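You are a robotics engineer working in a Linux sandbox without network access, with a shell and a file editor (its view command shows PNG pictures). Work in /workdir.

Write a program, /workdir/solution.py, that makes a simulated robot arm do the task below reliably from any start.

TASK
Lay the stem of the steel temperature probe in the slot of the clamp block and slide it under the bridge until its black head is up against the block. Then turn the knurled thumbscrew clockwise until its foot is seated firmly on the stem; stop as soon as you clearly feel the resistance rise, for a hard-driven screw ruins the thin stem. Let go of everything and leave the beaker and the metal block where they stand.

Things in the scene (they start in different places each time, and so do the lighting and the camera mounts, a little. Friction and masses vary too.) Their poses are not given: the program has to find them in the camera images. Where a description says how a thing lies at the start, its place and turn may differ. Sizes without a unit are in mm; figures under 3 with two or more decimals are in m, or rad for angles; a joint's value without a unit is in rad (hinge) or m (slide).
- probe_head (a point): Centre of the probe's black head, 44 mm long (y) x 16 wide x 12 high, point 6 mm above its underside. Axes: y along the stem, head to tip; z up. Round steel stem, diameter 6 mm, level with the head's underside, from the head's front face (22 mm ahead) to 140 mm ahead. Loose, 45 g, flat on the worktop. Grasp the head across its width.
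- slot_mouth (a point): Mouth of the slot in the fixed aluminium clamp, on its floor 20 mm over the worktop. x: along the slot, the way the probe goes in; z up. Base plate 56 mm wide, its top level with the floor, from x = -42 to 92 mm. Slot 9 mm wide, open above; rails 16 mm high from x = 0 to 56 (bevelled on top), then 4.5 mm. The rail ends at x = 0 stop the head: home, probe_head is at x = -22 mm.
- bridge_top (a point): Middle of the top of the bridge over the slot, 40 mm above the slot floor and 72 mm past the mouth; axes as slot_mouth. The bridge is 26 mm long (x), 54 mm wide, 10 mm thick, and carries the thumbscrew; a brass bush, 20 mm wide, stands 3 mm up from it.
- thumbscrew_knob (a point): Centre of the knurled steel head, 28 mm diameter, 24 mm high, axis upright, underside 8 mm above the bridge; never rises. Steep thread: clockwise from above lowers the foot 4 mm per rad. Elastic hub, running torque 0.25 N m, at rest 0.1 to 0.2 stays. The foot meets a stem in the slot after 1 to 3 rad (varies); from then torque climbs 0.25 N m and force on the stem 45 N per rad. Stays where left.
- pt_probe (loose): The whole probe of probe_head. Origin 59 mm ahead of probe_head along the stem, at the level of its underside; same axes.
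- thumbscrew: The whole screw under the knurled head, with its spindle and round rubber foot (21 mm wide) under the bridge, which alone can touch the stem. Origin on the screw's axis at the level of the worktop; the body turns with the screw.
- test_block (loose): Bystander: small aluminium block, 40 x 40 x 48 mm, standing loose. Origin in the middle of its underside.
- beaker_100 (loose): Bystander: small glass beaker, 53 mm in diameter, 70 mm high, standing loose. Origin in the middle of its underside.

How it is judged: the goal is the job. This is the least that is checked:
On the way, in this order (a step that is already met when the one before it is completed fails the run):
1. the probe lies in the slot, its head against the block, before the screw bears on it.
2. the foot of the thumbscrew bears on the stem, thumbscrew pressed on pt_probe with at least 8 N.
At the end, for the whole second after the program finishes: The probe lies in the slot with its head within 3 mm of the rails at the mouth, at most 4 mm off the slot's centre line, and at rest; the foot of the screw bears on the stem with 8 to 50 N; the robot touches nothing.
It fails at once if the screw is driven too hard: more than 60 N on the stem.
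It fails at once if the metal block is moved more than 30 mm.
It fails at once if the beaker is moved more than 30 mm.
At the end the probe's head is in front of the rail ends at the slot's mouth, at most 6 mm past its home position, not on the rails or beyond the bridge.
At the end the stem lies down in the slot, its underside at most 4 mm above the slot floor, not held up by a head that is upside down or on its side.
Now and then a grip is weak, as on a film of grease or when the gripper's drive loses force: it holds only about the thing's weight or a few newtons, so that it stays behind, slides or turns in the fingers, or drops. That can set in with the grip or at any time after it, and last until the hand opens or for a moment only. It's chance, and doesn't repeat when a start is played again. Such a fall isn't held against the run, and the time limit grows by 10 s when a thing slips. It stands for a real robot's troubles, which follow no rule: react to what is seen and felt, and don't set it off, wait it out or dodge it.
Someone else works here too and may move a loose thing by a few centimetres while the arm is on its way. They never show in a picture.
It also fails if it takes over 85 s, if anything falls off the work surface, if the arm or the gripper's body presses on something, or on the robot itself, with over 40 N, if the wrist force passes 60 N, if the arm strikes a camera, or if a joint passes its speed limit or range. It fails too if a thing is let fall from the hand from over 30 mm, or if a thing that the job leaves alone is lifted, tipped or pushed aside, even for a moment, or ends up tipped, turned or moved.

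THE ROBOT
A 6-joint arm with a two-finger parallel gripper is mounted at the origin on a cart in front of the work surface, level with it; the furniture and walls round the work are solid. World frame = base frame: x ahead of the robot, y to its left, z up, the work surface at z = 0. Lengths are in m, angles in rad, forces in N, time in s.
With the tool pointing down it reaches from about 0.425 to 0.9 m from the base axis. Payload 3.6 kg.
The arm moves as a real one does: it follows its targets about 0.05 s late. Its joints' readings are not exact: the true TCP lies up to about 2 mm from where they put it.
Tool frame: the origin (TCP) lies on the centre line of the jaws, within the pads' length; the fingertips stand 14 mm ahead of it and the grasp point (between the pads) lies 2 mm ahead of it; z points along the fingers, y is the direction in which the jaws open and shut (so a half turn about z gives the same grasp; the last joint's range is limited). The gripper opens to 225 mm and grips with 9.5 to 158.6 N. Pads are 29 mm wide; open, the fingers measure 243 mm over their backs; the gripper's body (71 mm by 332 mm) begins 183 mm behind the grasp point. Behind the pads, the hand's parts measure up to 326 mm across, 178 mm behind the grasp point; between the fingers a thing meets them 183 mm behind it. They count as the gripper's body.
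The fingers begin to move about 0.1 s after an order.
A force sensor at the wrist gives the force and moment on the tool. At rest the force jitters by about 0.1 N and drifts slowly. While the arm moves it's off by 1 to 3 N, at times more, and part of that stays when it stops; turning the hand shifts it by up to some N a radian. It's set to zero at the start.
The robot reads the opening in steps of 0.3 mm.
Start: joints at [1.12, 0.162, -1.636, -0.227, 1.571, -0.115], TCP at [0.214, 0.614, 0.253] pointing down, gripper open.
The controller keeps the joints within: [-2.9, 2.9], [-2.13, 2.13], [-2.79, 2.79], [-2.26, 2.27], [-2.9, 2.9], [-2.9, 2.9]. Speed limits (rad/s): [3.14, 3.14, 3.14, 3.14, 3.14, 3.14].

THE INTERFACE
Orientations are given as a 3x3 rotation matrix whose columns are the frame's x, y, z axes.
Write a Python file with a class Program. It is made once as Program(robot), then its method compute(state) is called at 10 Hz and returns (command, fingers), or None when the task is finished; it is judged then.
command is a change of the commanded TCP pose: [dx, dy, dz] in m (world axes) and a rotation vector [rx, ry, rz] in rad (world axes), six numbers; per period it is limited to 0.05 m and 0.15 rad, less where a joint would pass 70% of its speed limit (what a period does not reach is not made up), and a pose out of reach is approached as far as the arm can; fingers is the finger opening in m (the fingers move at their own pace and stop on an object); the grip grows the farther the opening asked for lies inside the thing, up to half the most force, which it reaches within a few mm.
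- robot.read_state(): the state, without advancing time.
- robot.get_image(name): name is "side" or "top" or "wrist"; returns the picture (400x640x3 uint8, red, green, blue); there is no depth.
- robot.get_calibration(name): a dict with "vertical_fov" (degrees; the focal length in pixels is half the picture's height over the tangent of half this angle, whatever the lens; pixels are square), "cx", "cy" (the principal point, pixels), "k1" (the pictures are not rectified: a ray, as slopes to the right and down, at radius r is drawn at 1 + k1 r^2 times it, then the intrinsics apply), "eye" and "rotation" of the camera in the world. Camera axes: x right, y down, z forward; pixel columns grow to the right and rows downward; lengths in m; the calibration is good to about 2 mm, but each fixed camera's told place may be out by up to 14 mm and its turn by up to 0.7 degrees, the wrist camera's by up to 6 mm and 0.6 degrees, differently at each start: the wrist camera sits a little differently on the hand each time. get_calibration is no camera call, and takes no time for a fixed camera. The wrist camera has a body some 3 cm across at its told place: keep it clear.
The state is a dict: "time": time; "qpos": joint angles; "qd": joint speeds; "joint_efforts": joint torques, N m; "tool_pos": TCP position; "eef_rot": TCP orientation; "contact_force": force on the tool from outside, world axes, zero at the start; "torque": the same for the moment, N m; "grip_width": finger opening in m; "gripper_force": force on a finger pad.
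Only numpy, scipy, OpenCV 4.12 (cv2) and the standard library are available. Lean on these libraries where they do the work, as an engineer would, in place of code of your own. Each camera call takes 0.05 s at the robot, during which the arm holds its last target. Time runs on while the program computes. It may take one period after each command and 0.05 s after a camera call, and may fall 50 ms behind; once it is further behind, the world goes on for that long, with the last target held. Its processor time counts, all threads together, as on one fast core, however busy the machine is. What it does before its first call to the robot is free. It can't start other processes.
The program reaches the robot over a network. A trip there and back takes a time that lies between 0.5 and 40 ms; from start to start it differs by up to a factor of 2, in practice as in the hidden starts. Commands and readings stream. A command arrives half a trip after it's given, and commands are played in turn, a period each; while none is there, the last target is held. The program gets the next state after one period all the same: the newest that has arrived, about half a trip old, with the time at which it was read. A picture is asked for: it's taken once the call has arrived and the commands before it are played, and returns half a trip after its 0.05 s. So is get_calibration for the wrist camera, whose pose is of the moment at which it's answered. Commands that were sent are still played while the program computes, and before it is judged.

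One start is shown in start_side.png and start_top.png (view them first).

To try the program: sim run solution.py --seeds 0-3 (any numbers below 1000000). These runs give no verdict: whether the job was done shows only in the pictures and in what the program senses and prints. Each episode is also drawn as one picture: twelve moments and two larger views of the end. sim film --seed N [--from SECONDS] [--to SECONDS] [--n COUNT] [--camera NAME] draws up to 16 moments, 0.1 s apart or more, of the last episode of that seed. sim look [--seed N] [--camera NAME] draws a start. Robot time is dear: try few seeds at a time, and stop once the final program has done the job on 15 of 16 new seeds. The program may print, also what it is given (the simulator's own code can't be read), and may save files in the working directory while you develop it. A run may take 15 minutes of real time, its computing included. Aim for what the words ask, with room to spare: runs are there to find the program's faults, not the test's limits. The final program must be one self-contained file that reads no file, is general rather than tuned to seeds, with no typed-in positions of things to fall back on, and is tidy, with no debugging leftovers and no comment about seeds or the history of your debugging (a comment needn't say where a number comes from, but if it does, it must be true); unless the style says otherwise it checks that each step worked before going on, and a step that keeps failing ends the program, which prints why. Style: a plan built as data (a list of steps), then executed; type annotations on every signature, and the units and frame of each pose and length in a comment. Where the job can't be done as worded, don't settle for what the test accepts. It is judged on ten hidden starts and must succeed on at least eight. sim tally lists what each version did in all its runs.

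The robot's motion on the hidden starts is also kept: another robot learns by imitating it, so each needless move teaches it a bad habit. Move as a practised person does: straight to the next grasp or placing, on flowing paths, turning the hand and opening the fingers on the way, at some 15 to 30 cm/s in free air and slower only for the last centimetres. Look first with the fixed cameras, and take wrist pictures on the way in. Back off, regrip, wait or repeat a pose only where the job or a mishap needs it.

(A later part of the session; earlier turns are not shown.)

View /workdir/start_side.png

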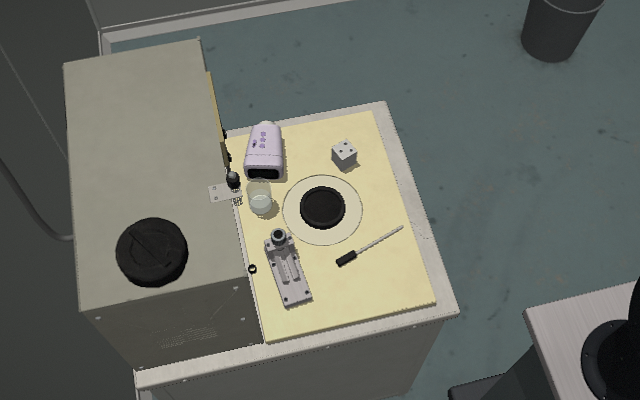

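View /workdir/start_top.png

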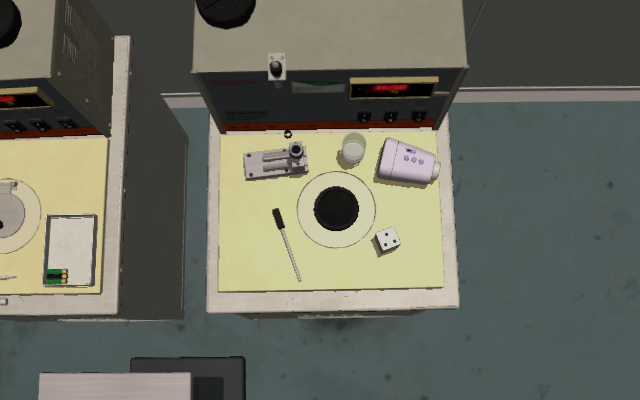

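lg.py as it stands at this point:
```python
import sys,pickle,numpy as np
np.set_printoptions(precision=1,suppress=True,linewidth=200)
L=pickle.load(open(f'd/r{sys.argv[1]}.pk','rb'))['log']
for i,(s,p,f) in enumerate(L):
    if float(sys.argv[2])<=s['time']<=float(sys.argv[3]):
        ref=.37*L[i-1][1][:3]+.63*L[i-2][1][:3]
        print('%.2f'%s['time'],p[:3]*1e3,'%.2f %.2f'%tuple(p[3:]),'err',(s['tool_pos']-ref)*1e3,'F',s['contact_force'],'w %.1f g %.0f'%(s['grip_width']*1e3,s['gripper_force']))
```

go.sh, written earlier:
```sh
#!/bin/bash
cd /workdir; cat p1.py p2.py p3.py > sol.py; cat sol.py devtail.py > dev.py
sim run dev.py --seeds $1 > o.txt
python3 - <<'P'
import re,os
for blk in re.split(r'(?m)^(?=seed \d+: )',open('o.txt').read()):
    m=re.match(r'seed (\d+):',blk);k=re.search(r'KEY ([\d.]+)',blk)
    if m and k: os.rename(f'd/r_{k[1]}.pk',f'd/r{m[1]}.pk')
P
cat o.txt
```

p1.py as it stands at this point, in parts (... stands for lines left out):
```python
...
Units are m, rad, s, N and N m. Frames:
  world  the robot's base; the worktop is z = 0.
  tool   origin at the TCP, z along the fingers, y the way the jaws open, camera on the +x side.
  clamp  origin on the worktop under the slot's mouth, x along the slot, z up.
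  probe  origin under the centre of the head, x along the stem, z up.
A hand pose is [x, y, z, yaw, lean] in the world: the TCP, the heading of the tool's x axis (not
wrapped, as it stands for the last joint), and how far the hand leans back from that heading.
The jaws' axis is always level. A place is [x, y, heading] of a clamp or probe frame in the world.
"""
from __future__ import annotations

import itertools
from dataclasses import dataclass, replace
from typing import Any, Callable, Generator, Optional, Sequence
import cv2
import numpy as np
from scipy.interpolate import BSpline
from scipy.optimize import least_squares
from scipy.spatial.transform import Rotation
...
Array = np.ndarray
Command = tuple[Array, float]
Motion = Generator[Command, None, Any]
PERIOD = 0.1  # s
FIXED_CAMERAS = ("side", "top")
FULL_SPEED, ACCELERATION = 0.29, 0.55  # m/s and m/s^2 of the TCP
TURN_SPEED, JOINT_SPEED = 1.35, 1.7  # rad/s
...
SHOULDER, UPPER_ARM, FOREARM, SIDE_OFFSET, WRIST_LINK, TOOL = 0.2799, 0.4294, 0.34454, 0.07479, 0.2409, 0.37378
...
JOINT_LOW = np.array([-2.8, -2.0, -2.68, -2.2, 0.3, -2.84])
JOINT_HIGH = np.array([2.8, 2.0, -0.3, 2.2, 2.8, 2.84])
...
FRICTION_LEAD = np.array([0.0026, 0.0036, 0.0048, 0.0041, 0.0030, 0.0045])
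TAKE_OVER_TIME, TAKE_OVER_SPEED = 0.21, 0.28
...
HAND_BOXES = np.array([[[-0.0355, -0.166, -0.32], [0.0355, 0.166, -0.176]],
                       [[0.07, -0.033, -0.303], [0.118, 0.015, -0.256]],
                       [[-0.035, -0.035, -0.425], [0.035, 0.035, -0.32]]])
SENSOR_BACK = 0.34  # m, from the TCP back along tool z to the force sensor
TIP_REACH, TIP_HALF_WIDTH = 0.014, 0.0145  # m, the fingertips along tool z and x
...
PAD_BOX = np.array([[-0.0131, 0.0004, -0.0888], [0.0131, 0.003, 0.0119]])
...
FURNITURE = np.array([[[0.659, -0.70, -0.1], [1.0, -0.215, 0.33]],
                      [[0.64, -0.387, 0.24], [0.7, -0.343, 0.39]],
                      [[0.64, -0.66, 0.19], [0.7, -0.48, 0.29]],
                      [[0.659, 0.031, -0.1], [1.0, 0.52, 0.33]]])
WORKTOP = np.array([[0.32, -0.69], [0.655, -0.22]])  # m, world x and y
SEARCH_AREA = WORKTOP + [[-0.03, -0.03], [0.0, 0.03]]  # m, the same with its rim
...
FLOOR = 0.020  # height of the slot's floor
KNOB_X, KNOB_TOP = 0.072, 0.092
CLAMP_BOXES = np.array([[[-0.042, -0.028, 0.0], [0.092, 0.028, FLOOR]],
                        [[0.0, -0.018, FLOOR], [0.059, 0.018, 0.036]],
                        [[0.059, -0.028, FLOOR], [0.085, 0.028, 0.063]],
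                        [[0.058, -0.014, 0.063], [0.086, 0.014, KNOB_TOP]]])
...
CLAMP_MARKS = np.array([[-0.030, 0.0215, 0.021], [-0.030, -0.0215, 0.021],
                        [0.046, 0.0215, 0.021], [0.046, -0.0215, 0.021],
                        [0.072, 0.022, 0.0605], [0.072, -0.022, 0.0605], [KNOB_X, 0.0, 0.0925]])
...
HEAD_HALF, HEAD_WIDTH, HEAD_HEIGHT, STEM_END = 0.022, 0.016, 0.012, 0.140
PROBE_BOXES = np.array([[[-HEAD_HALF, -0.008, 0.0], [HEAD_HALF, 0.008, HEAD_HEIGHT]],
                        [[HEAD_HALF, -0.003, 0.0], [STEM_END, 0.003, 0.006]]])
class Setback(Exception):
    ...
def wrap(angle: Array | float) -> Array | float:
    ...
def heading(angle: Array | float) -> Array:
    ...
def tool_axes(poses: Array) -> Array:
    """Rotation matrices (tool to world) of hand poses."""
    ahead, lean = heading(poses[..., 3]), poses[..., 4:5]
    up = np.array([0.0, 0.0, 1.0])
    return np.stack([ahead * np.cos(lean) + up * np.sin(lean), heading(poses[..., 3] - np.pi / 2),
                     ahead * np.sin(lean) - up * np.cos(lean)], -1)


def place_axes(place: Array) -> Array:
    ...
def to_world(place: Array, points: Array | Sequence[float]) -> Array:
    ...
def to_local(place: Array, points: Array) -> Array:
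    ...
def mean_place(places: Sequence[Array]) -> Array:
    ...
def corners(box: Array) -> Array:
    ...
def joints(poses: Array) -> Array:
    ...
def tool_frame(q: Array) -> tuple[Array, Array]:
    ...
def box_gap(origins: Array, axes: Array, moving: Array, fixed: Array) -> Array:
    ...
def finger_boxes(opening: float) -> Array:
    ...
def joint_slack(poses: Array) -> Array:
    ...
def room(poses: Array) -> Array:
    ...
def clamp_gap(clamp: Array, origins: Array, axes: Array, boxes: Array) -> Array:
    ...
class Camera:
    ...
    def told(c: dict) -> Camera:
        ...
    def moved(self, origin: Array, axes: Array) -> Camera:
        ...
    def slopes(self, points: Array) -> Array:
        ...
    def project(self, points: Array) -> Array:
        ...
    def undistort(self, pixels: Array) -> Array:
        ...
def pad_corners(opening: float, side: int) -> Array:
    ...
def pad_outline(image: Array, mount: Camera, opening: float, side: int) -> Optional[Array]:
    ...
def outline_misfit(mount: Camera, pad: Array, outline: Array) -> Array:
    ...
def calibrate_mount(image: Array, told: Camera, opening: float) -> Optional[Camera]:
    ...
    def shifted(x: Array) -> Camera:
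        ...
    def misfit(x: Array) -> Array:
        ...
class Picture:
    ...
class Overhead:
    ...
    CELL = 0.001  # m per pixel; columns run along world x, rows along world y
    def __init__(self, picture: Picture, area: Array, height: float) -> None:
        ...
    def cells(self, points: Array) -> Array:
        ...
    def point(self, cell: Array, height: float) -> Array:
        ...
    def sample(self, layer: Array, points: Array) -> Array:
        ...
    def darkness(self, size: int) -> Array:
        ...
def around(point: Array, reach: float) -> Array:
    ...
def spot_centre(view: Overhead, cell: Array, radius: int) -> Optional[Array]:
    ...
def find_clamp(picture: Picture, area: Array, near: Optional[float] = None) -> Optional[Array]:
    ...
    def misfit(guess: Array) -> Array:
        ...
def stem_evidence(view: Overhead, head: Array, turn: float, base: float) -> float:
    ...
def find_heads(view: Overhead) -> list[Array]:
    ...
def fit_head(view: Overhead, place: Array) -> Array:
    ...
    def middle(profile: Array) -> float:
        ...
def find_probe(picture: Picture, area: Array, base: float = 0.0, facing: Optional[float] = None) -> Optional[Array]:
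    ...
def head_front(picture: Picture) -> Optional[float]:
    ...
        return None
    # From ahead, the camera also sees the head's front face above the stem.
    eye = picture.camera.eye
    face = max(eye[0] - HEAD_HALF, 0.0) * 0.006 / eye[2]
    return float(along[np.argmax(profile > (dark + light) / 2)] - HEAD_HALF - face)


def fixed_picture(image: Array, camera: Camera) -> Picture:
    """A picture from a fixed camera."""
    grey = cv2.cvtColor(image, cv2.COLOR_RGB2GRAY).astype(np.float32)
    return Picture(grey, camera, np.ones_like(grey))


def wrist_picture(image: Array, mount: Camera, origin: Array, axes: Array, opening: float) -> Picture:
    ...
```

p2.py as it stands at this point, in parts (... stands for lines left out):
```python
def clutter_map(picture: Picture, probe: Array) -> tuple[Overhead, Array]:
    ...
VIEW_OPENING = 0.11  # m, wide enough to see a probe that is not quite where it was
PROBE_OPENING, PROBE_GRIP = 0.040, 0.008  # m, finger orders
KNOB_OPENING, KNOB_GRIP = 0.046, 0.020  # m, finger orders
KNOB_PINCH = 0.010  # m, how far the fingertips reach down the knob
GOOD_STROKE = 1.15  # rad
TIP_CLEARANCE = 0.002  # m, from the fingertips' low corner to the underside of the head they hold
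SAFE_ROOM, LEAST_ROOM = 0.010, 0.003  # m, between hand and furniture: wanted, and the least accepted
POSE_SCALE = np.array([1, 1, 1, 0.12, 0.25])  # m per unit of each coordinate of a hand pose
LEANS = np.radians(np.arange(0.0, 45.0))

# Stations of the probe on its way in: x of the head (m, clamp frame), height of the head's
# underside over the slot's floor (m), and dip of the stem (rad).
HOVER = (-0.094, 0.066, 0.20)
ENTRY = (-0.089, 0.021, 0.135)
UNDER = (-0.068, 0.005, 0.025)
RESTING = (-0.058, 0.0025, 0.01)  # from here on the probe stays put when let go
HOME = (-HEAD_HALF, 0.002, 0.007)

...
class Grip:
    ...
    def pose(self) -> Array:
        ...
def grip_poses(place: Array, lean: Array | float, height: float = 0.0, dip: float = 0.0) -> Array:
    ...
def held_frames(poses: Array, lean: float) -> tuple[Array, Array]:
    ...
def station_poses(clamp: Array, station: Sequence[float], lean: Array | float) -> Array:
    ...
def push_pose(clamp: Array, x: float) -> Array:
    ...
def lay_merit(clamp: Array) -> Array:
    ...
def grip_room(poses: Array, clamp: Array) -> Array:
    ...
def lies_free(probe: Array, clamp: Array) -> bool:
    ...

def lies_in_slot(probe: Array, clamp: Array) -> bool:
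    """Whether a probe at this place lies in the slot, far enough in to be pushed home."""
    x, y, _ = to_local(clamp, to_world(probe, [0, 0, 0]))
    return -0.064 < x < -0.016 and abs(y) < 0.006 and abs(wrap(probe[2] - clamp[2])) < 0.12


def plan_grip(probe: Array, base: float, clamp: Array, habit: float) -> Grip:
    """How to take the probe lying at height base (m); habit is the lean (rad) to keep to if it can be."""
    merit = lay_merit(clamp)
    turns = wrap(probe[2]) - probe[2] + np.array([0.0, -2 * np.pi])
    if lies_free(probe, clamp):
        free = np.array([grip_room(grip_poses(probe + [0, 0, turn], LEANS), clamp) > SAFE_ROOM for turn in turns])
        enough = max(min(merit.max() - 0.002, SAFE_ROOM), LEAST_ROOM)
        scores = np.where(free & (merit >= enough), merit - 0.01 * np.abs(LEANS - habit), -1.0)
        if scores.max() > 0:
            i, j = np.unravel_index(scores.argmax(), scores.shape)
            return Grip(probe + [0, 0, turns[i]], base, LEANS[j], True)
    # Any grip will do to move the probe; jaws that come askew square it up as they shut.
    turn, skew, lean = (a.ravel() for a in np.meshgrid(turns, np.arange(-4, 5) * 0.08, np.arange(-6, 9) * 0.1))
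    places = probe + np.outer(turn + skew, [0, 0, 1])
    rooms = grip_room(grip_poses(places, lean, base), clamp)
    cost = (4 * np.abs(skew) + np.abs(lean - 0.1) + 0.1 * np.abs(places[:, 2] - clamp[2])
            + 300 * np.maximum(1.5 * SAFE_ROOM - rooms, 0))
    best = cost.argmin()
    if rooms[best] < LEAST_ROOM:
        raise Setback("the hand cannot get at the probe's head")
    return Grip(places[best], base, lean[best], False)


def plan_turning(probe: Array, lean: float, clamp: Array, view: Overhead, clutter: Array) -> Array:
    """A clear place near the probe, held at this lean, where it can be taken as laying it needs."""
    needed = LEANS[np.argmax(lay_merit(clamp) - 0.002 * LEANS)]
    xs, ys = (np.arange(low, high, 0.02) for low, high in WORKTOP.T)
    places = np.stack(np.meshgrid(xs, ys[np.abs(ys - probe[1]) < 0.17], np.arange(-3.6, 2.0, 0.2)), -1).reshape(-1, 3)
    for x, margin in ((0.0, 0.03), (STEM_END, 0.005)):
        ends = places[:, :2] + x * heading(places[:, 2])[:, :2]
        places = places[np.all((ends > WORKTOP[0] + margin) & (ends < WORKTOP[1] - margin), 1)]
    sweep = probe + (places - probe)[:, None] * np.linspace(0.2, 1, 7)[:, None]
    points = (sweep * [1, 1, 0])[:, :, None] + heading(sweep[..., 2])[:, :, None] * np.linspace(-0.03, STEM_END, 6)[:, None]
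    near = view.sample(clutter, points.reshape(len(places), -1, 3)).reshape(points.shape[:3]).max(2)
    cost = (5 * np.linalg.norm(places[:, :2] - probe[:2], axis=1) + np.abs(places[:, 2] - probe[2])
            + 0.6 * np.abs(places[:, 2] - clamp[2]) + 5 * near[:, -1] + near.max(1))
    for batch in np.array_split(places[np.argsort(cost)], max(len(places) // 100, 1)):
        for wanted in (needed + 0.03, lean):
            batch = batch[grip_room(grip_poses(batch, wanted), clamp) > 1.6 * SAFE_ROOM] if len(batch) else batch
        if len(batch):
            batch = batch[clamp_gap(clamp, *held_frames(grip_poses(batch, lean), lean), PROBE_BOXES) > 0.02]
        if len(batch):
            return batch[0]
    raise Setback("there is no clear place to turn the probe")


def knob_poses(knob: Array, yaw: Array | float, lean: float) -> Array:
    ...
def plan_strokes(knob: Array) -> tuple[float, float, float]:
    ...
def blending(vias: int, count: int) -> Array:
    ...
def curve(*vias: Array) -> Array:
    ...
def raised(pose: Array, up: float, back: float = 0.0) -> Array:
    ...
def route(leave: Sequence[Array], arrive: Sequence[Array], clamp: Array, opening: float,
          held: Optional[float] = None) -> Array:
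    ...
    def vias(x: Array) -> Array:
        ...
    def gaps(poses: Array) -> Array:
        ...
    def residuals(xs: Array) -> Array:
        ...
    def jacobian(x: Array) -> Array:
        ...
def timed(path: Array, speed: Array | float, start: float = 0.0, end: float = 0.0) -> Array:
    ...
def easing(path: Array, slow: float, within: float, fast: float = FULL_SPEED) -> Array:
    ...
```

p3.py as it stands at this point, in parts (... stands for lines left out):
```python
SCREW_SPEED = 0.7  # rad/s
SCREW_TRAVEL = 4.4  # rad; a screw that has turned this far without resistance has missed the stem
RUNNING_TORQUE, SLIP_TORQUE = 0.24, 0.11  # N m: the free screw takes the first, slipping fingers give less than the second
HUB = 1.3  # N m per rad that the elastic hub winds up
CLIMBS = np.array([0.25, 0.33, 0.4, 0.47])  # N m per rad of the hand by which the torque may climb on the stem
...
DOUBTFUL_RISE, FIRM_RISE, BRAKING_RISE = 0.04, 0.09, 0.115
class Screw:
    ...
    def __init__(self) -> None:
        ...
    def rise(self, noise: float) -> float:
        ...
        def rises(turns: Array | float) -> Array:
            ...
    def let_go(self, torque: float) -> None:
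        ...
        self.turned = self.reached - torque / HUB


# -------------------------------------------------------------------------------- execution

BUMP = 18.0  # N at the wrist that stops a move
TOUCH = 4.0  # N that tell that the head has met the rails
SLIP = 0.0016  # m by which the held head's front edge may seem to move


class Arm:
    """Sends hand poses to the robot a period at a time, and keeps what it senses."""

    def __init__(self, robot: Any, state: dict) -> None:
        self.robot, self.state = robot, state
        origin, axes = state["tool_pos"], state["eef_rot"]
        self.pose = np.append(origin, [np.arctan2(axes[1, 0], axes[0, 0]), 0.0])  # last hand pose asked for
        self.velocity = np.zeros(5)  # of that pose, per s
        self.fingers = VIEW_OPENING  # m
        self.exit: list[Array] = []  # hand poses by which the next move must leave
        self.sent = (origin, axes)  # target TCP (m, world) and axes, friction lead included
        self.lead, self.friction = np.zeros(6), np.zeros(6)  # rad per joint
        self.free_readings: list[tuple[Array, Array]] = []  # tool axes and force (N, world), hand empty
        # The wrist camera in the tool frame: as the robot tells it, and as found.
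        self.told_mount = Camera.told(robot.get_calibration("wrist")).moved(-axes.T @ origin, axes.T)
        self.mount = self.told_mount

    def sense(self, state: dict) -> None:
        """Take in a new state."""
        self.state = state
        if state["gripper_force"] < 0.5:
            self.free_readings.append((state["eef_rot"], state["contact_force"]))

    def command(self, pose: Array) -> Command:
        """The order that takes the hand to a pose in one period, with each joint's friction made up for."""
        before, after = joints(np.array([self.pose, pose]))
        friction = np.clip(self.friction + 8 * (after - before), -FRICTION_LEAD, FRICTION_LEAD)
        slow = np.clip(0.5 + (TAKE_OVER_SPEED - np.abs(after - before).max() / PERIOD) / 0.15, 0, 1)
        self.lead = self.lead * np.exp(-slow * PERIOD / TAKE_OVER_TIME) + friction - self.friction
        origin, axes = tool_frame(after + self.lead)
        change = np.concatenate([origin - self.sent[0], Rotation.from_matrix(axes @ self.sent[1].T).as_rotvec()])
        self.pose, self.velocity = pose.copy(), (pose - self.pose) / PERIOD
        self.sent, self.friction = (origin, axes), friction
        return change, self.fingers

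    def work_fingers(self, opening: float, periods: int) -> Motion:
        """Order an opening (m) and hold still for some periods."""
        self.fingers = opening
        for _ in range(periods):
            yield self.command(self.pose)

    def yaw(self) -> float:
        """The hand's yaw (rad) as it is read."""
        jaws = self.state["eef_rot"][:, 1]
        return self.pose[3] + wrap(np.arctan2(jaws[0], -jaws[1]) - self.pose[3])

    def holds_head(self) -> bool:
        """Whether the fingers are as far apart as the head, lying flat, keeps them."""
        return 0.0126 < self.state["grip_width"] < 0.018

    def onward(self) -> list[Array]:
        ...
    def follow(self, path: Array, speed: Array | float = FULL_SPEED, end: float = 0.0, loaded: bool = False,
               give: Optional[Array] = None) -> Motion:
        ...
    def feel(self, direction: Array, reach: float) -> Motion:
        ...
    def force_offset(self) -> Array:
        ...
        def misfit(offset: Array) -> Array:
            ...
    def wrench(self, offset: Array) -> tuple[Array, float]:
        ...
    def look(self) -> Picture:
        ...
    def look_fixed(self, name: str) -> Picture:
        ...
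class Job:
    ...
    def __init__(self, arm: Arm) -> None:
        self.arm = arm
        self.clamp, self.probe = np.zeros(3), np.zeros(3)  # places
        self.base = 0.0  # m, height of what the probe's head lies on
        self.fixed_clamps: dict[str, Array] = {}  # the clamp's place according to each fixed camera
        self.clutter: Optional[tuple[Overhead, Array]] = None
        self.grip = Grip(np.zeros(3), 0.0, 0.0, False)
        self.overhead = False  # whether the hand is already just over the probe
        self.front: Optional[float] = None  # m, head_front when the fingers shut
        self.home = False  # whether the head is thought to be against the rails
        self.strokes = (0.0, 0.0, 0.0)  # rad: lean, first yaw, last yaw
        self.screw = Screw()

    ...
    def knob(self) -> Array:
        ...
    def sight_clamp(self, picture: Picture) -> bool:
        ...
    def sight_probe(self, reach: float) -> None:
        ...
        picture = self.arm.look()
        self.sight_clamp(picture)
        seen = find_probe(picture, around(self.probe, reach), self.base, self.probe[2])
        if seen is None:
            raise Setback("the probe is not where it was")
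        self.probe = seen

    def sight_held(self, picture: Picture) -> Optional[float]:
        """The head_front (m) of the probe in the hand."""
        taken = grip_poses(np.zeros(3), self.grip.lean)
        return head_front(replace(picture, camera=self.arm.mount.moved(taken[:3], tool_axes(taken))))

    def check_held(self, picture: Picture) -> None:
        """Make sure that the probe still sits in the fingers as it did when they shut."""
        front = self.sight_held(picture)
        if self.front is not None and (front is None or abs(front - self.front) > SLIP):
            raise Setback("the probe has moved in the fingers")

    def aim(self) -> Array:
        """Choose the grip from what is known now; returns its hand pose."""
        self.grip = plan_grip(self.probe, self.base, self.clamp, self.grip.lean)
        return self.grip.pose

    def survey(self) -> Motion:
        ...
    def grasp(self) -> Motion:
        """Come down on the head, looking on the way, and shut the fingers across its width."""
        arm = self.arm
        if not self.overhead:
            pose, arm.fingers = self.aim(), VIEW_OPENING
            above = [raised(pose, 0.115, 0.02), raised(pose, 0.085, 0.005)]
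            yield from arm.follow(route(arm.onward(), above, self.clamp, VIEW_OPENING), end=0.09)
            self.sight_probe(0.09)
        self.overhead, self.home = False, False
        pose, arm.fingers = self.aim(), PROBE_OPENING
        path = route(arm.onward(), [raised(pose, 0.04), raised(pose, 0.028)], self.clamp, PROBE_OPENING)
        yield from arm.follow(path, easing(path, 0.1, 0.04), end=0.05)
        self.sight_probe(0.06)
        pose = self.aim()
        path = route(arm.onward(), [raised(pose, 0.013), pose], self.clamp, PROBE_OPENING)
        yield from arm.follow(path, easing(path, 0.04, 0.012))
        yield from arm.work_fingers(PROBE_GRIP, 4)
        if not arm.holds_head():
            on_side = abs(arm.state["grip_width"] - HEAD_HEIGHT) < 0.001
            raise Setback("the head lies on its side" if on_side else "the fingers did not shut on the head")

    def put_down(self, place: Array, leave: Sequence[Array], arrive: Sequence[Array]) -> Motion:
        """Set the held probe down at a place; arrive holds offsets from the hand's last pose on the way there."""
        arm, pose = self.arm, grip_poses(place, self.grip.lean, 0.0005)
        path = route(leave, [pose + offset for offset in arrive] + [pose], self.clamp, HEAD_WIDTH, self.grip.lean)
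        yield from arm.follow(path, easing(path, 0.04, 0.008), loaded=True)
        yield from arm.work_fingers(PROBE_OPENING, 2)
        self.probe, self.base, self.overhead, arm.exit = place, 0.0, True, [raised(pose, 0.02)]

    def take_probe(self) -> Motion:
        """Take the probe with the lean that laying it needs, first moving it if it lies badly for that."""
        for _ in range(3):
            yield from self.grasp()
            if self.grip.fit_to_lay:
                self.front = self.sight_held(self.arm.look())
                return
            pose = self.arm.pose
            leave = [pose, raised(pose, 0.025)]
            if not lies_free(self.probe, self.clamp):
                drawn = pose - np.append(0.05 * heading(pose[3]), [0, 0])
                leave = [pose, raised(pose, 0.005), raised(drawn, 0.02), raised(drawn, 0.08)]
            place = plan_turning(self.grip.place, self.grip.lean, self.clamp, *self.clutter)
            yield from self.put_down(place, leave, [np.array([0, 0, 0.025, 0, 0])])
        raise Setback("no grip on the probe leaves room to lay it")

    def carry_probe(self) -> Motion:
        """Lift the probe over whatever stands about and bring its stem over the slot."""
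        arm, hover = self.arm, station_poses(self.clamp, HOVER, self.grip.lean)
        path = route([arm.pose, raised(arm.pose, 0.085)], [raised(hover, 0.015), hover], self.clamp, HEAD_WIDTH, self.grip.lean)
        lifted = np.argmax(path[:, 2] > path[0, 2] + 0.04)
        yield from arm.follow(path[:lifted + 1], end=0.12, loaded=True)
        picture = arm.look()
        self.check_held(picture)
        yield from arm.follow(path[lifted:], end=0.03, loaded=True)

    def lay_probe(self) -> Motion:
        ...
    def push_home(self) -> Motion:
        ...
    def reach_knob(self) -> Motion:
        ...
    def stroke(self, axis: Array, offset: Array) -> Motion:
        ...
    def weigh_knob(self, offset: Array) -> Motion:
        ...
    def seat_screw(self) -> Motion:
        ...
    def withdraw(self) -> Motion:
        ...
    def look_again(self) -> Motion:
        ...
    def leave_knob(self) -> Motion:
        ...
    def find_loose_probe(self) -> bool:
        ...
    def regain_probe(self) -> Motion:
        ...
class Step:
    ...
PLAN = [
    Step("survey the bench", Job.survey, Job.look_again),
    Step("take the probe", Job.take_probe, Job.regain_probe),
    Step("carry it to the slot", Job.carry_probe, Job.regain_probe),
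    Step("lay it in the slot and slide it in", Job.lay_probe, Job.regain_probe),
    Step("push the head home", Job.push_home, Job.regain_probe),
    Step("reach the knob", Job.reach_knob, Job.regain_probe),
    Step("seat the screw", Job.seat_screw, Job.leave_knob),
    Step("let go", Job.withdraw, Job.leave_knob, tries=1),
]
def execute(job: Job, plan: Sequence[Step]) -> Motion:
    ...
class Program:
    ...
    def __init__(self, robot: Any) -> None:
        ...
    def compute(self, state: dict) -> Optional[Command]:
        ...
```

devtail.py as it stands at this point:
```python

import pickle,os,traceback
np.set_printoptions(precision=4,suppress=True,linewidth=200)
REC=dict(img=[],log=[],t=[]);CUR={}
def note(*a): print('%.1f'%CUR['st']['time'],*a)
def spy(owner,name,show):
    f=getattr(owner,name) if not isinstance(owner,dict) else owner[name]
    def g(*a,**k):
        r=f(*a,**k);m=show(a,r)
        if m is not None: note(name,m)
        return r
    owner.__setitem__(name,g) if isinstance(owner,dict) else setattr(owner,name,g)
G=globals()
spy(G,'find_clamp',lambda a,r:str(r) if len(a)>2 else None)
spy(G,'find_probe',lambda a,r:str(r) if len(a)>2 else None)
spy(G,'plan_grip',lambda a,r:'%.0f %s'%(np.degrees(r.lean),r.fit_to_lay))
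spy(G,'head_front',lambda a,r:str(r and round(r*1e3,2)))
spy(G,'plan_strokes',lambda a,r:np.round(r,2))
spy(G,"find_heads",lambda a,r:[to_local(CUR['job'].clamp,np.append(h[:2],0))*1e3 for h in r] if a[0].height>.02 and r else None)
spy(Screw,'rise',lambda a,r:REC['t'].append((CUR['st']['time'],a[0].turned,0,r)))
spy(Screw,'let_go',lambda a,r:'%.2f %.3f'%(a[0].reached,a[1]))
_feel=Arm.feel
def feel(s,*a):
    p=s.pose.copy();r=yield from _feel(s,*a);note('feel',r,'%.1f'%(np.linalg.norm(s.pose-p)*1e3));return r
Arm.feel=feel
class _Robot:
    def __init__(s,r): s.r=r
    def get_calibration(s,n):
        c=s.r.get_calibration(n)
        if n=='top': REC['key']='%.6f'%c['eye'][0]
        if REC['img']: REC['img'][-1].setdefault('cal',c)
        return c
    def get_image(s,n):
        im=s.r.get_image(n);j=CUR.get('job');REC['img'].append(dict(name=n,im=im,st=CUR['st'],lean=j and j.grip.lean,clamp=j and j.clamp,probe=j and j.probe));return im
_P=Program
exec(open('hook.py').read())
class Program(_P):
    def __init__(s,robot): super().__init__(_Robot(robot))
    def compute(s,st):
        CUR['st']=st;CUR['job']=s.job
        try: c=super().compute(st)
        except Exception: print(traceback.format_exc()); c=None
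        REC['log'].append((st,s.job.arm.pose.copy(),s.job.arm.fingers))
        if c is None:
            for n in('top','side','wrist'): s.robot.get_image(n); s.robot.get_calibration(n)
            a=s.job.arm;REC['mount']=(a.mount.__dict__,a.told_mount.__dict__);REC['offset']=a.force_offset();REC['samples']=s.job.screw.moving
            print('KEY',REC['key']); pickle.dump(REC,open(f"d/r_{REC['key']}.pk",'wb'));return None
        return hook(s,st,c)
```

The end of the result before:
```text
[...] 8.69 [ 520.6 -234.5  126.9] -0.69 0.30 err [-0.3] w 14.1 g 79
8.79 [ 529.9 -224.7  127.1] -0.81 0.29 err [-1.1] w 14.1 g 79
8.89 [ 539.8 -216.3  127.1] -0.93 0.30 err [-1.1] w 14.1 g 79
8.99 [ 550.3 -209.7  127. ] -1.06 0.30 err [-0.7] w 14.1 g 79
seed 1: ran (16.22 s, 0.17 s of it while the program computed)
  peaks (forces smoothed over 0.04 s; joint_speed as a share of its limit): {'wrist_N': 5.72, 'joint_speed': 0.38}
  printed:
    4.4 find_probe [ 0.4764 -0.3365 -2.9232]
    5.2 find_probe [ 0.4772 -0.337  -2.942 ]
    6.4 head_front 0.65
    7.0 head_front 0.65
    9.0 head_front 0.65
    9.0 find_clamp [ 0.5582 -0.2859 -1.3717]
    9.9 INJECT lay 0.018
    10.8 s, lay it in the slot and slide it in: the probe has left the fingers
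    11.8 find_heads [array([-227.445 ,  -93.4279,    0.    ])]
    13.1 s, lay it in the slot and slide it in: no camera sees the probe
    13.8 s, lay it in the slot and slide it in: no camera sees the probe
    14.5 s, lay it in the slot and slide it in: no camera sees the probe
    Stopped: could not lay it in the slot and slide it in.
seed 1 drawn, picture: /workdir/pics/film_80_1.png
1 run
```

```bash
cd /workdir; sim film --seed 1 --from 9.7 --to 11.2 --n 16 --camera wrist; python3 lg.py 1 9.0 11.8 | cut -c1-45,75-
```

View /workdir/pics/part_3_1.png

```text
picture: /workdir/pics/part_3_1.png
9.17 [ 534.9 -191.1   92.6] -1.37 0.05 err [-1.5] w 14.4 g 79
9.27 [ 536.  -192.4   86.1] -1.37 0.05 err [-0.5] w 14.4 g 79
9.37 [ 537.1 -193.7   79.7] -1.37 0.06 err [-0.1] w 14.4 g 79
9.47 [ 538.2 -195.1   73.2] -1.37 0.07 err [-0.2] w 14.4 g 79
9.57 [ 539.3 -196.6   66.8] -1.37 0.08 err [-0.4] w 14.4 g 79
9.67 [ 540.4 -198.8   60.9] -1.37 0.10 err [-0.1] w 14.4 g 79
9.77 [ 541.3 -201.9   56.6] -1.37 0.12 err [-0.4] w 14.4 g 79
9.87 [ 542.  -205.4   53.5] -1.37 0.14 err [-0.2] w 14.4 g 79
9.97 [ 542.7 -209.    50.4] -1.37 0.16 err [-1. ] w 14.4 g 79
10.07 [ 543.4 -212.5   47.3] -1.37 0.18 err [ 0.2] w 17.3 g 0
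10.17 [ 544.4 -217.7   44.3] -1.37 0.20 err [ 1. ] w 17.9 g 0
10.27 [ 545.4 -222.6   42.4] -1.37 0.21 err [ 0.9] w 17.9 g 0
10.37 [ 545.8 -224.5   41.8] -1.37 0.21 err [ 0.1] w 17.9 g 0
10.47 [ 546.1 -225.7   41.4] -1.37 0.22 err [ 0.3] w 11.7 g 0
10.57 [ 546.2 -226.3   41.3] -1.37 0.22 err [-0.2] w 8.5 g 0
10.67 [ 546.2 -226.3   41.3] -1.37 0.22 err [ 0.2] w 7.9 g 0
10.77 [ 546.1 -226.    43.4] -1.37 0.22 err [ 0. ] w 7.9 g 0
10.87 [ 546.  -225.2   49.9] -1.37 0.22 err [-2.4] w 7.9 g 0
10.97 [ 545.7 -223.9   60.7] -1.37 0.22 err [ 0.8] w 14.4 g 0
11.07 [ 545.3 -222.    75.8] -1.37 0.22 err [ ] w 27.0 g 0
11.17 [ 545.  -220.2   90.9] -1.37 0.22 err [ ] w 37.8 g 0
11.27 [ 544.7 -218.9  101.7] -1.37 0.22 err [3] w 39.8 g 0
11.37 [ 544.5 -218.1  108.1] -1.37 0.22 err [ 1.8] w 39.8 g 0
11.47 [ 544.5 -217.8  110.3] -1.37 0.22 err [ 0.8] w 40.1 g 0
11.57 [ 544.5 -217.8  110.3] -1.37 0.22 err [ 0.6] w 40.1 g 0
11.67 [ 544.5 -217.8  110.3] -1.37 0.22 err [1] w 40.1 g 0
11.77 [ 543.6 -216.1  111.8] -1.38 0.22 err [2] w 40.1 g 0
```

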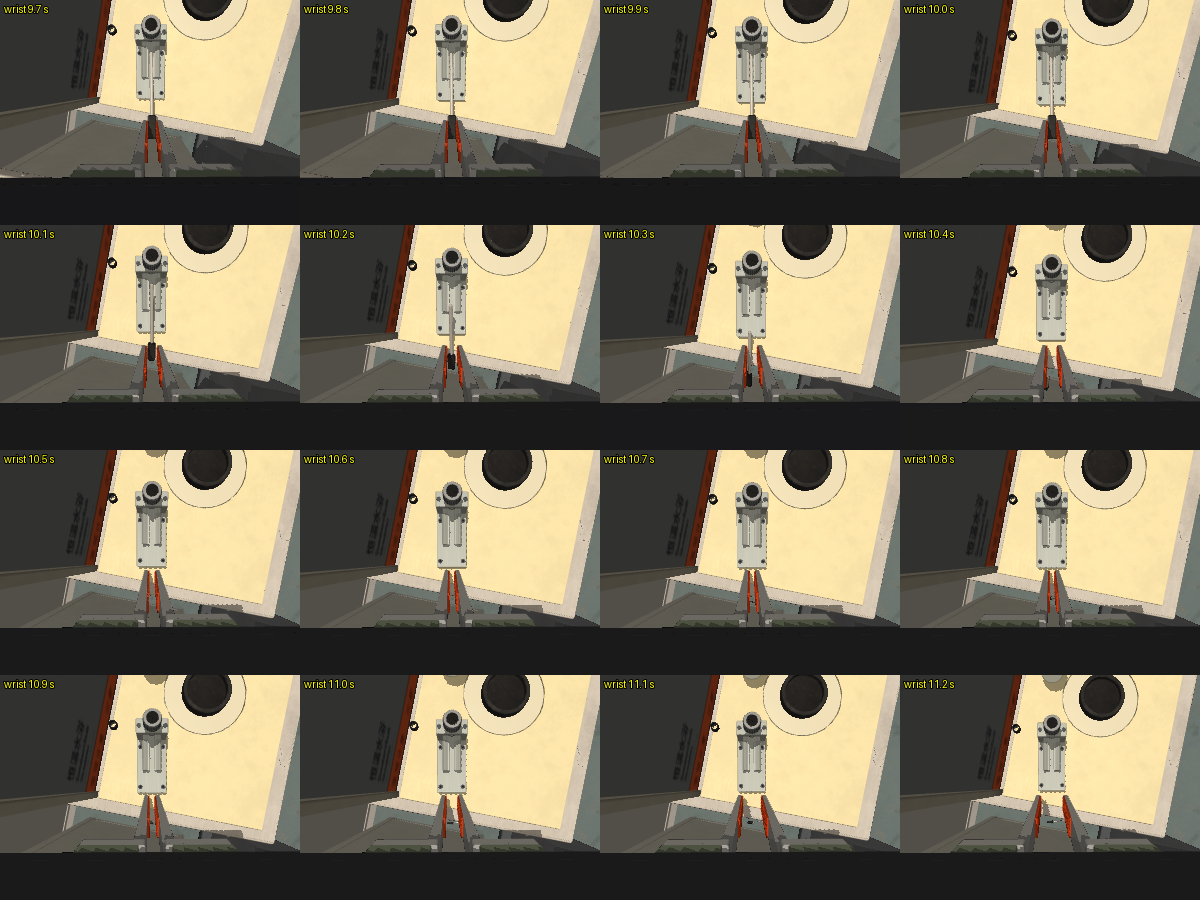

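```bash
cd /workdir; (cat inj.py; echo "INJ=[('lay',15,19,.018)]") > hook.py; ./go.sh 1 | grep -v 'plan_grip\|KEY\|None'
(cat inj.py; cat <<'E'
INJ=[]
_h=hook;PV=[0]
def hook(s,st,c):
    c=_h(s,st,c)
    if 9<=CNT.get('carry',0)<19 and 'lay' not in CNT:
        return c[0],(.0150 if CNT['carry']<12 else .01505 if CNT['carry']<15 else .0151)
    return c
E
) > hook.py; ./go.sh 15 | grep -v 'plan_grip\|KEY\|None'; python3 lg.py 15 7.5 9.2 | cut -c1-45,75-
```

```text
seed 1: ran (24.97 s, 0.19 s of it while the program computed)
  peaks (forces smoothed over 0.04 s; joint_speed as a share of its limit): {'wrist_N': 8.19, 'joint_speed': 0.54}
  printed:
    4.4 find_probe [ 0.4764 -0.3365 -2.9238]
    5.2 find_probe [ 0.4772 -0.337  -2.9416]
    6.4 head_front 0.65
    7.0 head_front 0.65
    8.9 head_front 0.65
    8.9 find_clamp [ 0.5583 -0.286  -1.3721]
    10.4 INJECT lay 0.018
    13.1 feel True 3.5
    13.1 plan_strokes [ 0.35  0.52 -0.68]
    15.4 find_clamp [ 0.5588 -0.2869 -1.373 ]
    15.4 find_heads [array([-22.5893,   0.2747,   0.    ])]
    18.5 let_go 1.01 0.241
    seated: the torque has risen by 0.18 N m
    Done: the probe is home and the screw is seated on its stem.
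seed 1 drawn, picture: /workdir/pics/film_81_1.png
1 run
seed 15: ran (26.27 s, 0.4 s of it while the program computed)
  peaks (forces smoothed over 0.04 s; joint_speed as a share of its limit): {'wrist_N': 6.69, 'joint_speed': 0.53}
  printed:
    4.8 find_clamp [ 0.5955 -0.2954 -1.7732]
    4.8 find_probe [ 0.4542 -0.3667  0.8992]
    5.5 find_clamp [ 0.5963 -0.2962 -1.7723]
    5.5 find_probe [ 0.4546 -0.3677  0.8932]
    6.6 head_front -1.5
    7.2 head_front -1.5
    9.1 s, carry it to the slot: the probe has left the fingers
    9.3 find_heads [array([  74.7673, -114.3063,    0.    ])]
    9.3 find_probe [ 0.4694 -0.3466  0.4872]
    9.3 find_probe [ 0.466  -0.3528  0.4849]
    11.1 find_clamp [ 0.5964 -0.2956 -1.769 ]
    11.1 find_probe [ 0.466  -0.3518  0.5042]
    11.8 find_clamp [ 0.5965 -0.2959 -1.7718]
    11.8 find_probe [ 0.4655 -0.3523  0.5071]
    12.9 s, take the probe: the head lies on its side
    13.9 find_heads [array([  79.4735, -115.1168,    0.    ])]
    13.9 find_probe [ 0.4678 -0.3508  0.5143]
    13.9 find_probe [ 0.4651 -0.3525  0.5136]
    15.0 find_clamp [ 0.5965 -0.2957 -1.7695]
    15.0 find_probe [ 0.4655 -0.3518  0.5084]
    15.7 find_clamp [ 0.5965 -0.2961 -1.7717]
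    15.7 find_probe [ 0.465  -0.3526  0.5084]
    16.8 s, take the probe: the head lies on its side
    17.8 find_heads [array([  79.0542, -114.9107,    0.    ])]
    17.8 find_probe [ 0.4681 -0.3506  0.5023]
    17.8 find_probe [ 0.4654 -0.3523  0.5024]
    19.0 find_clamp [ 0.5965 -0.2956 -1.7697]
    19.0 find_probe [ 0.4657 -0.3517  0.5038]
    19.7 find_clamp [ 0.5965 -0.2961 -1.7717]
    19.7 find_probe [ 0.4652 -0.3524  0.5028]
    20.8 s, take the probe: the head lies on its side
    21.8 find_heads [array([  78.8573, -114.8344,    0.    ])]
    21.8 find_probe [ 0.4682 -0.3505  0.5026]
    21.8 find_probe [ 0.4655 -0.3521  0.5031]
    22.9 find_clamp [ 0.5965 -0.2956 -1.7695]
    22.9 find_probe [ 0.4658 -0.3516  0.4994]
    23.6 find_clamp [ 0.5965 -0.2961 -1.7723]
    23.6 find_probe [ 0.4653 -0.3523  0.4989]
    24.7 s, take the probe: the head lies on its side
    Stopped: could not take the probe.
seed 15 drawn, picture: /workdir/pics/film_82_15.png
1 run
7.52 [ 454.7 -356.8  104.7] 0.65 0.54 err [-0.9] w 14.1 g 79
7.62 [ 457.7 -348.3  111.9] 0.54 0.51 err [ 0.8] w 14.1 g 79
7.72 [ 460.9 -339.4  115.6] 0.43 0.48 err [ 0.7] w 14.1 g 79
7.82 [ 464.2 -330.5  117.7] 0.32 0.45 err [0. w 14.9 g 3
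7.92 [ 468.1 -321.2  119.5] 0.21 0.42 err [0. w 14.9 g 0
8.02 [ 472.4 -311.5  121.1] 0.10 0.39 err [-0.7] w 14.9 g 0
8.12 [ 477.4 -301.4  122.5] -0.02 0.37 err [-0.7] w 14.9 g 0
8.22 [ 482.9 -290.8  123.7] -0.13 0.35 err [-1.7] w 14.9 g 0
8.32 [ 489.1 -279.7  124.6] -0.24 0.33 err [-0.1] w 14.9 g 0
8.42 [ 495.9 -268.1  125.3] -0.35 0.32 err [-0.4] w 15.2 g 0
8.52 [ 503.3 -255.9  125.7] -0.46 0.31 err [-2. ] w 15.2 g 0
8.62 [ 511.4 -243.8  126. ] -0.58 0.30 err [-0.8] w 15.2 g 0
8.72 [ 520.  -232.9  126.1] -0.69 0.30 err [-] w 15.2 g 0
8.82 [ 525.2 -226.3  126.2] -0.76 0.30 err [-0.8] w 10.5 g 0
8.92 [ 527.8 -223.   126.3] -0.79 0.30 err [-] w 8.2 g 0
9.02 [ 527.8 -223.   126.3] -0.79 0.30 err [-] w 7.9 g 0
9.12 [ 527.8 -223.   126.3] -0.79 0.30 err [-] w 7.9 g 0
```

```bash
cd /workdir; python3 - <<'E'
def sub(s,a,b):
    assert s.count(a)==1,a
    return s.replace(a,b)
s=open('p1.py').read()
s=sub(s,'''The jaws' axis is always level. A place is [x, y, heading] of a clamp or probe frame in the world.''','''The jaws' axis is level, unless a sixth number gives a roll about that heading.
A place is [x, y, heading] of a clamp or probe frame in the world.''')
s=sub(s,'''    return np.stack([ahead * np.cos(lean) + up * np.sin(lean), heading(poses[..., 3] - np.pi / 2),
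                     ahead * np.sin(lean) - up * np.cos(lean)], -1)''','''    axes = np.stack([ahead * np.cos(lean) + up * np.sin(lean), heading(poses[..., 3] - np.pi / 2),
                     ahead * np.sin(lean) - up * np.cos(lean)], -1)
    return Rotation.from_rotvec(ahead * poses[..., 5:]).as_matrix() @ axes if poses.shape[-1] > 5 else axes''')
s=sub(s,'''def fixed_picture(''','''def stem_side(picture: Picture) -> int:
    """Whether the stem leaves a held head that is on its side on the left (1) or right (-1); frame as for head_front."""
    points = np.stack(np.meshgrid(np.arange(0.028, 0.07, 0.001), np.arange(-0.008, 0.0081, 0.0005), [0.008]), -1)[:, :, 0]
    strip = cv2.remap(picture.grey, picture.camera.project(points).astype(np.float32), None, cv2.INTER_LINEAR)
    edges = np.abs(np.diff(np.median(strip, 1)))
    return 1 if edges[-9:].sum() > edges[:9].sum() else -1


def fixed_picture(''')
open('p1.py','w').write(s)

s=open('p2.py').read()
s=sub(s,"LEANS = np.radians(np.arange(0.0, 45.0))\n","""LEANS = np.radians(np.arange(0.0, 45.0))
# To tip a head off its side: the hand's roll and greatest lean (rad), and the head's height (m).
TIPPING_ROLL, TIPPING_LEAN, TIPPING_HEIGHT = 0.55, 0.21, 0.009
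""")
s=sub(s,'''def plan_grip(probe: Array, base: float, clamp: Array, habit: float) -> Grip:''','''def plan_grip(probe: Array, base: float, on_side: bool, clamp: Array, habit: float) -> Grip:''')
s=sub(s,"    if lies_free(probe, clamp):\n        free","    if lies_free(probe, clamp) and not on_side:\n        free")
s=sub(s,'''def plan_turning(probe: Array, lean: float, clamp: Array, view: Overhead, clutter: Array) -> Array:
    """A clear place near the probe, held at this lean, where it can be taken as laying it needs."""
    needed = LEANS[np.argmax(lay_merit(clamp) - 0.002 * LEANS)]''','''def plan_turning(probe: Array, lean: float, roll: float, clamp: Array, view: Overhead, clutter: Array) -> Array:
    """A clear place near the probe, held at this lean, with room for the lean that laying it needs.

    If a roll (rad) is given, the place has room for that instead.
    """
    needed = min(lean, TIPPING_LEAN) if roll else LEANS[np.argmax(lay_merit(clamp) - 0.002 * LEANS)] + 0.03''')
s=sub(s,'''        for wanted in (needed + 0.03, lean):
            batch = batch[grip_room(grip_poses(batch, wanted), clamp) > 1.6 * SAFE_ROOM] if len(batch) else batch
        if len(batch):
            batch = batch[clamp_gap(clamp, *held_frames(grip_poses(batch, lean), lean), PROBE_BOXES) > 0.02]
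        if len(batch):
            return batch[0]''','''        now, then = grip_poses(batch, lean), np.insert(grip_poses(batch, needed), 5, roll, axis=1)
        rooms = [grip_room(now, clamp), grip_room(then, clamp), clamp_gap(clamp, then[:, :3], tool_axes(then), HAND_BOXES),
                 0.8 * clamp_gap(clamp, *held_frames(now, lean), PROBE_BOXES)]
        fitting = batch[np.min(rooms, axis=0) > 1.6 * SAFE_ROOM]
        if len(fitting):
            return fitting[0]''')
open('p2.py','w').write(s)

s=open('p3.py').read()
s=sub(s,"SLIP = 0.0016","ON_SIDE = 0.0126  # m; the fingers shut further than this on a head that lies on its side\nSLIP = 0.0016")
s=sub(s,"        self.velocity = np.zeros(5)  # of that pose, per s\n","        self.velocity = np.zeros(5)  # of that pose, per s\n        self.roll = 0.0  # rad, the last roll asked for\n")
s=sub(s,'''    def command(self, pose: Array) -> Command:
        """The order that takes the hand to a pose in one period, with each joint's friction made up for."""
        before, after = joints(np.array([self.pose, pose]))''','''    def command(self, pose: Array, roll: float = 0.0) -> Command:
        """The order that takes the hand to a pose and roll (rad) in one period, with joint friction made up for."""
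        before, after = joints(np.array([[*self.pose, self.roll], [*pose, roll]]))''')
s=sub(s,"self.pose, self.velocity = pose.copy(), (pose - self.pose) / PERIOD","self.pose, self.roll, self.velocity = pose.copy(), roll, (pose - self.pose) / PERIOD")
s=sub(s,'''        for _ in range(periods):
            yield self.command(self.pose)
''','''        for _ in range(periods):
            yield self.command(self.pose, self.roll)

    def roll_to(self, roll: float, shift: Array | Sequence[float], periods: int) -> Motion:
        """Roll the hand smoothly to an angle (rad) while the TCP shifts (m, world)."""
        pose, start = self.pose, self.roll
        for share in np.sin(np.linspace(0, np.pi / 2, periods + 1)[1:]) ** 2:
            yield self.command(pose + share * np.append(shift, [0, 0]), start + share * (roll - start))
''')
s=sub(s,'''the head, lying flat, keeps them."""
        return 0.0126 <''','''the head keeps them."""
        return 0.0105 <''')
s=sub(s,'''        self.fixed_clamps:''','''        self.on_side = False  # whether a fall has left the head on its side
        self.fixed_clamps:''')
s=sub(s,'''    def sight_held(self, picture: Picture) -> Optional[float]:
        """The head_front (m) of the probe in the hand."""
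        taken = grip_poses(np.zeros(3), self.grip.lean)
        return head_front(replace(picture, camera=self.arm.mount.moved(taken[:3], tool_axes(taken))))''','''    def of_held(self, picture: Picture) -> Picture:
        """A wrist picture placed in the frame of the probe in the hand."""
        taken = grip_poses(np.zeros(3), self.grip.lean)
        return replace(picture, camera=self.arm.mount.moved(taken[:3], tool_axes(taken)))''')
s=sub(s,"front = self.sight_held(picture)","front = head_front(self.of_held(picture))")
s=sub(s,"plan_grip(self.probe, self.base, self.clamp","plan_grip(self.probe, self.base, self.on_side, self.clamp")
s=sub(s,'''            on_side = abs(arm.state["grip_width"] - HEAD_HEIGHT) < 0.001
            raise Setback("the head lies on its side" if on_side else "the fingers did not shut on the head")''','''            raise Setback("the fingers did not shut on the head")
        self.on_side = arm.state["grip_width"] < ON_SIDE''')
a=s.index("    def take_probe(");b=s.index("    def carry_probe(")
s=s[:a]+'''    def tip_over(self, place: Array, roll: float) -> Motion:
        """Bring the held head, which is on its side, just over a place, roll it (rad) and let it drop flat."""
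        arm, pose = self.arm, grip_poses(place, self.grip.lean, TIPPING_HEIGHT)
        path = route([arm.pose], [raised(pose, 0.016), pose], self.clamp, HEAD_WIDTH, self.grip.lean)
        yield from arm.follow(path, loaded=True)
        yield from arm.roll_to(roll, np.zeros(3), 10)
        yield from arm.work_fingers(0.022, 2)
        yield from arm.roll_to(roll, -0.02 * tool_axes(np.append(pose, roll))[:, 2], 5)
        yield from arm.roll_to(0.0, [0.0, 0.0, 0.015], 10)
        self.probe, self.base, self.on_side, self.overhead = place, 0.0, False, True

    def take_probe(self) -> Motion:
        """Take the probe with the lean that laying it needs, first moving it if it lies badly for that."""
        arm = self.arm
        for _ in range(5):
            yield from self.grasp()
            if self.grip.fit_to_lay and not self.on_side:
                self.front = head_front(self.of_held(arm.look()))
                return
            pose, roll = arm.pose, 0.0
            leave = [pose, raised(pose, 0.025)]
            if not lies_free(self.probe, self.clamp):
                drawn = pose - np.append(0.05 * heading(pose[3]), [0, 0])
                leave = [pose, raised(pose, 0.005), raised(drawn, 0.02), raised(drawn, 0.08)]
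            if self.on_side:
                print("the head lies on its side; tipping it over")
                yield from arm.follow(curve(*leave), loaded=True)
                leave, roll = [arm.pose], -TIPPING_ROLL * stem_side(self.of_held(arm.look()))
            place = plan_turning(self.grip.place, self.grip.lean, roll, self.clamp, *self.clutter)
            if self.on_side and abs(self.grip.lean) < TIPPING_LEAN:
                yield from self.tip_over(place, roll)
            else:
                yield from self.put_down(place, leave, [np.array([0, 0, 0.025, 0, 0])])
        raise Setback("no grip on the probe leaves room to lay it")

'''+s[b:]
open('p3.py','w').write(s)
E
sed -i "s/^spy(G,'plan_strokes'/spy(G,'stem_side',lambda a,r:str(r));spy(G,'plan_turning',lambda a,r:str(r))\n&/" devtail.py
cat > t5.py <<'E'
import pickle,time
exec(open('p1.py').read()+open('p2.py').read())
for sd in (4,15):
    r=pickle.load(open(f'd/r{sd}.pk','rb'));k=[k for k in r['img'] if k['name']=='top'][0]
    pic=fixed_picture(k['im'],Camera.told(k['cal']));pr=find_probe(pic,SEARCH_AREA);cl=r['img'][-1]['clamp'];cm=clutter_map(pic,pr)
    for p in ([.466,-.352,.5],[.4,-.3,-1.8],[.5,-.3,-2.5]):
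      for roll in(-.55,.55,0):
        t=time.process_time();print(sd,p,roll,plan_turning(np.array(p),.1,roll,cl,*cm).round(2),'%.2f'%(time.process_time()-t))
E
python3 t5.py;  ./go.sh 15 | grep -v 'plan_grip\|KEY\|None'
```

```text
4 [0.466, -0.352, 0.5] -0.55 [ 0.46 -0.37 -0.4 ] 0.02
4 [0.466, -0.352, 0.5] 0.55 [ 0.38 -0.35  0.4 ] 0.02
4 [0.466, -0.352, 0.5] 0 [ 0.38 -0.35  0.4 ] 0.02
4 [0.4, -0.3, -1.8] -0.55 [ 0.36 -0.29 -1.2 ] 0.02
4 [0.4, -0.3, -1.8] 0.55 [ 0.38 -0.45 -1.6 ] 0.02
4 [0.4, -0.3, -1.8] 0 [ 0.4  -0.31 -1.8 ] 0.02
4 [0.5, -0.3, -2.5] -0.55 [ 0.48 -0.29 -3.  ] 0.02
4 [0.5, -0.3, -2.5] 0.55 [ 0.46 -0.29 -2.8 ] 0.02
4 [0.5, -0.3, -2.5] 0 [ 0.42 -0.29 -2.  ] 0.02
15 [0.466, -0.352, 0.5] -0.55 [ 0.4  -0.29 -0.6 ] 0.02
15 [0.466, -0.352, 0.5] 0.55 [ 0.4  -0.35  0.4 ] 0.02
15 [0.466, -0.352, 0.5] 0 [ 0.4  -0.35  0.4 ] 0.02
15 [0.4, -0.3, -1.8] -0.55 [ 0.36 -0.29 -1.2 ] 0.02
15 [0.4, -0.3, -1.8] 0.55 [ 0.38 -0.45 -1.6 ] 0.02
15 [0.4, -0.3, -1.8] 0 [ 0.4  -0.31 -1.8 ] 0.02
15 [0.5, -0.3, -2.5] -0.55 [ 0.5  -0.31 -3.  ] 0.02
15 [0.5, -0.3, -2.5] 0.55 [ 0.5  -0.31 -2.8 ] 0.01
15 [0.5, -0.3, -2.5] 0 [ 0.44 -0.29 -1.8 ] 0.02
seed 15: ran (47.15 s, 0.28 s of it while the program computed)
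  peaks (forces smoothed over 0.04 s; joint_speed as a share of its limit): {'wrist_N': 11.24, 'joint_speed': 0.54}
  printed:
    4.8 find_clamp [ 0.5955 -0.2954 -1.7731]
    4.8 find_probe [ 0.4542 -0.3667  0.8996]
    5.5 find_clamp [ 0.5963 -0.2962 -1.7722]
    5.5 find_probe [ 0.4545 -0.3677  0.8941]
    6.5 head_front -1.5
    7.2 head_front -1.5
    9.2 s, carry it to the slot: the probe has left the fingers
    9.4 find_heads [array([  72.4424, -119.0841,    0.    ])]
    9.4 find_probe [ 0.4651 -0.3434  0.3607]
    9.4 find_probe [ 0.4611 -0.3497  0.356 ]
    11.1 find_clamp [ 0.5965 -0.2956 -1.7689]
    11.1 find_probe [ 0.4616 -0.348   0.4024]
    11.8 find_clamp [ 0.5965 -0.2959 -1.7716]
    11.8 find_probe [ 0.4614 -0.3484  0.4041]
    the head lies on its side; tipping it over
    13.9 stem_side 1
    13.9 plan_turning [ 0.4  -0.29 -0.6 ]
    18.6 find_probe [ 0.3961 -0.3029 -0.3331]
    20.1 plan_turning [ 0.36 -0.37  0.2 ]
    23.2 find_probe [ 0.3613 -0.3691  0.199 ]
    24.4 head_front -1.25
    25.1 head_front -1.25
    27.5 head_front -1.25
    27.5 find_clamp [ 0.5962 -0.2955 -1.7736]
    31.4 feel True 3.5
    31.4 plan_strokes [ 0.4   0.52 -0.64]
    34.1 find_clamp [ 0.5969 -0.2958 -1.7736]
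    34.1 find_heads [array([-22.7888,   0.1666,   0.    ])]
    37.1 let_go 0.94 0.241
    40.8 let_go 1.87 0.243
    seated: the torque has risen by 0.18 N m
    Done: the probe is home and the screw is seated on its stem.
seed 15 drawn, picture: /workdir/pics/film_83_15.png
1 run
```

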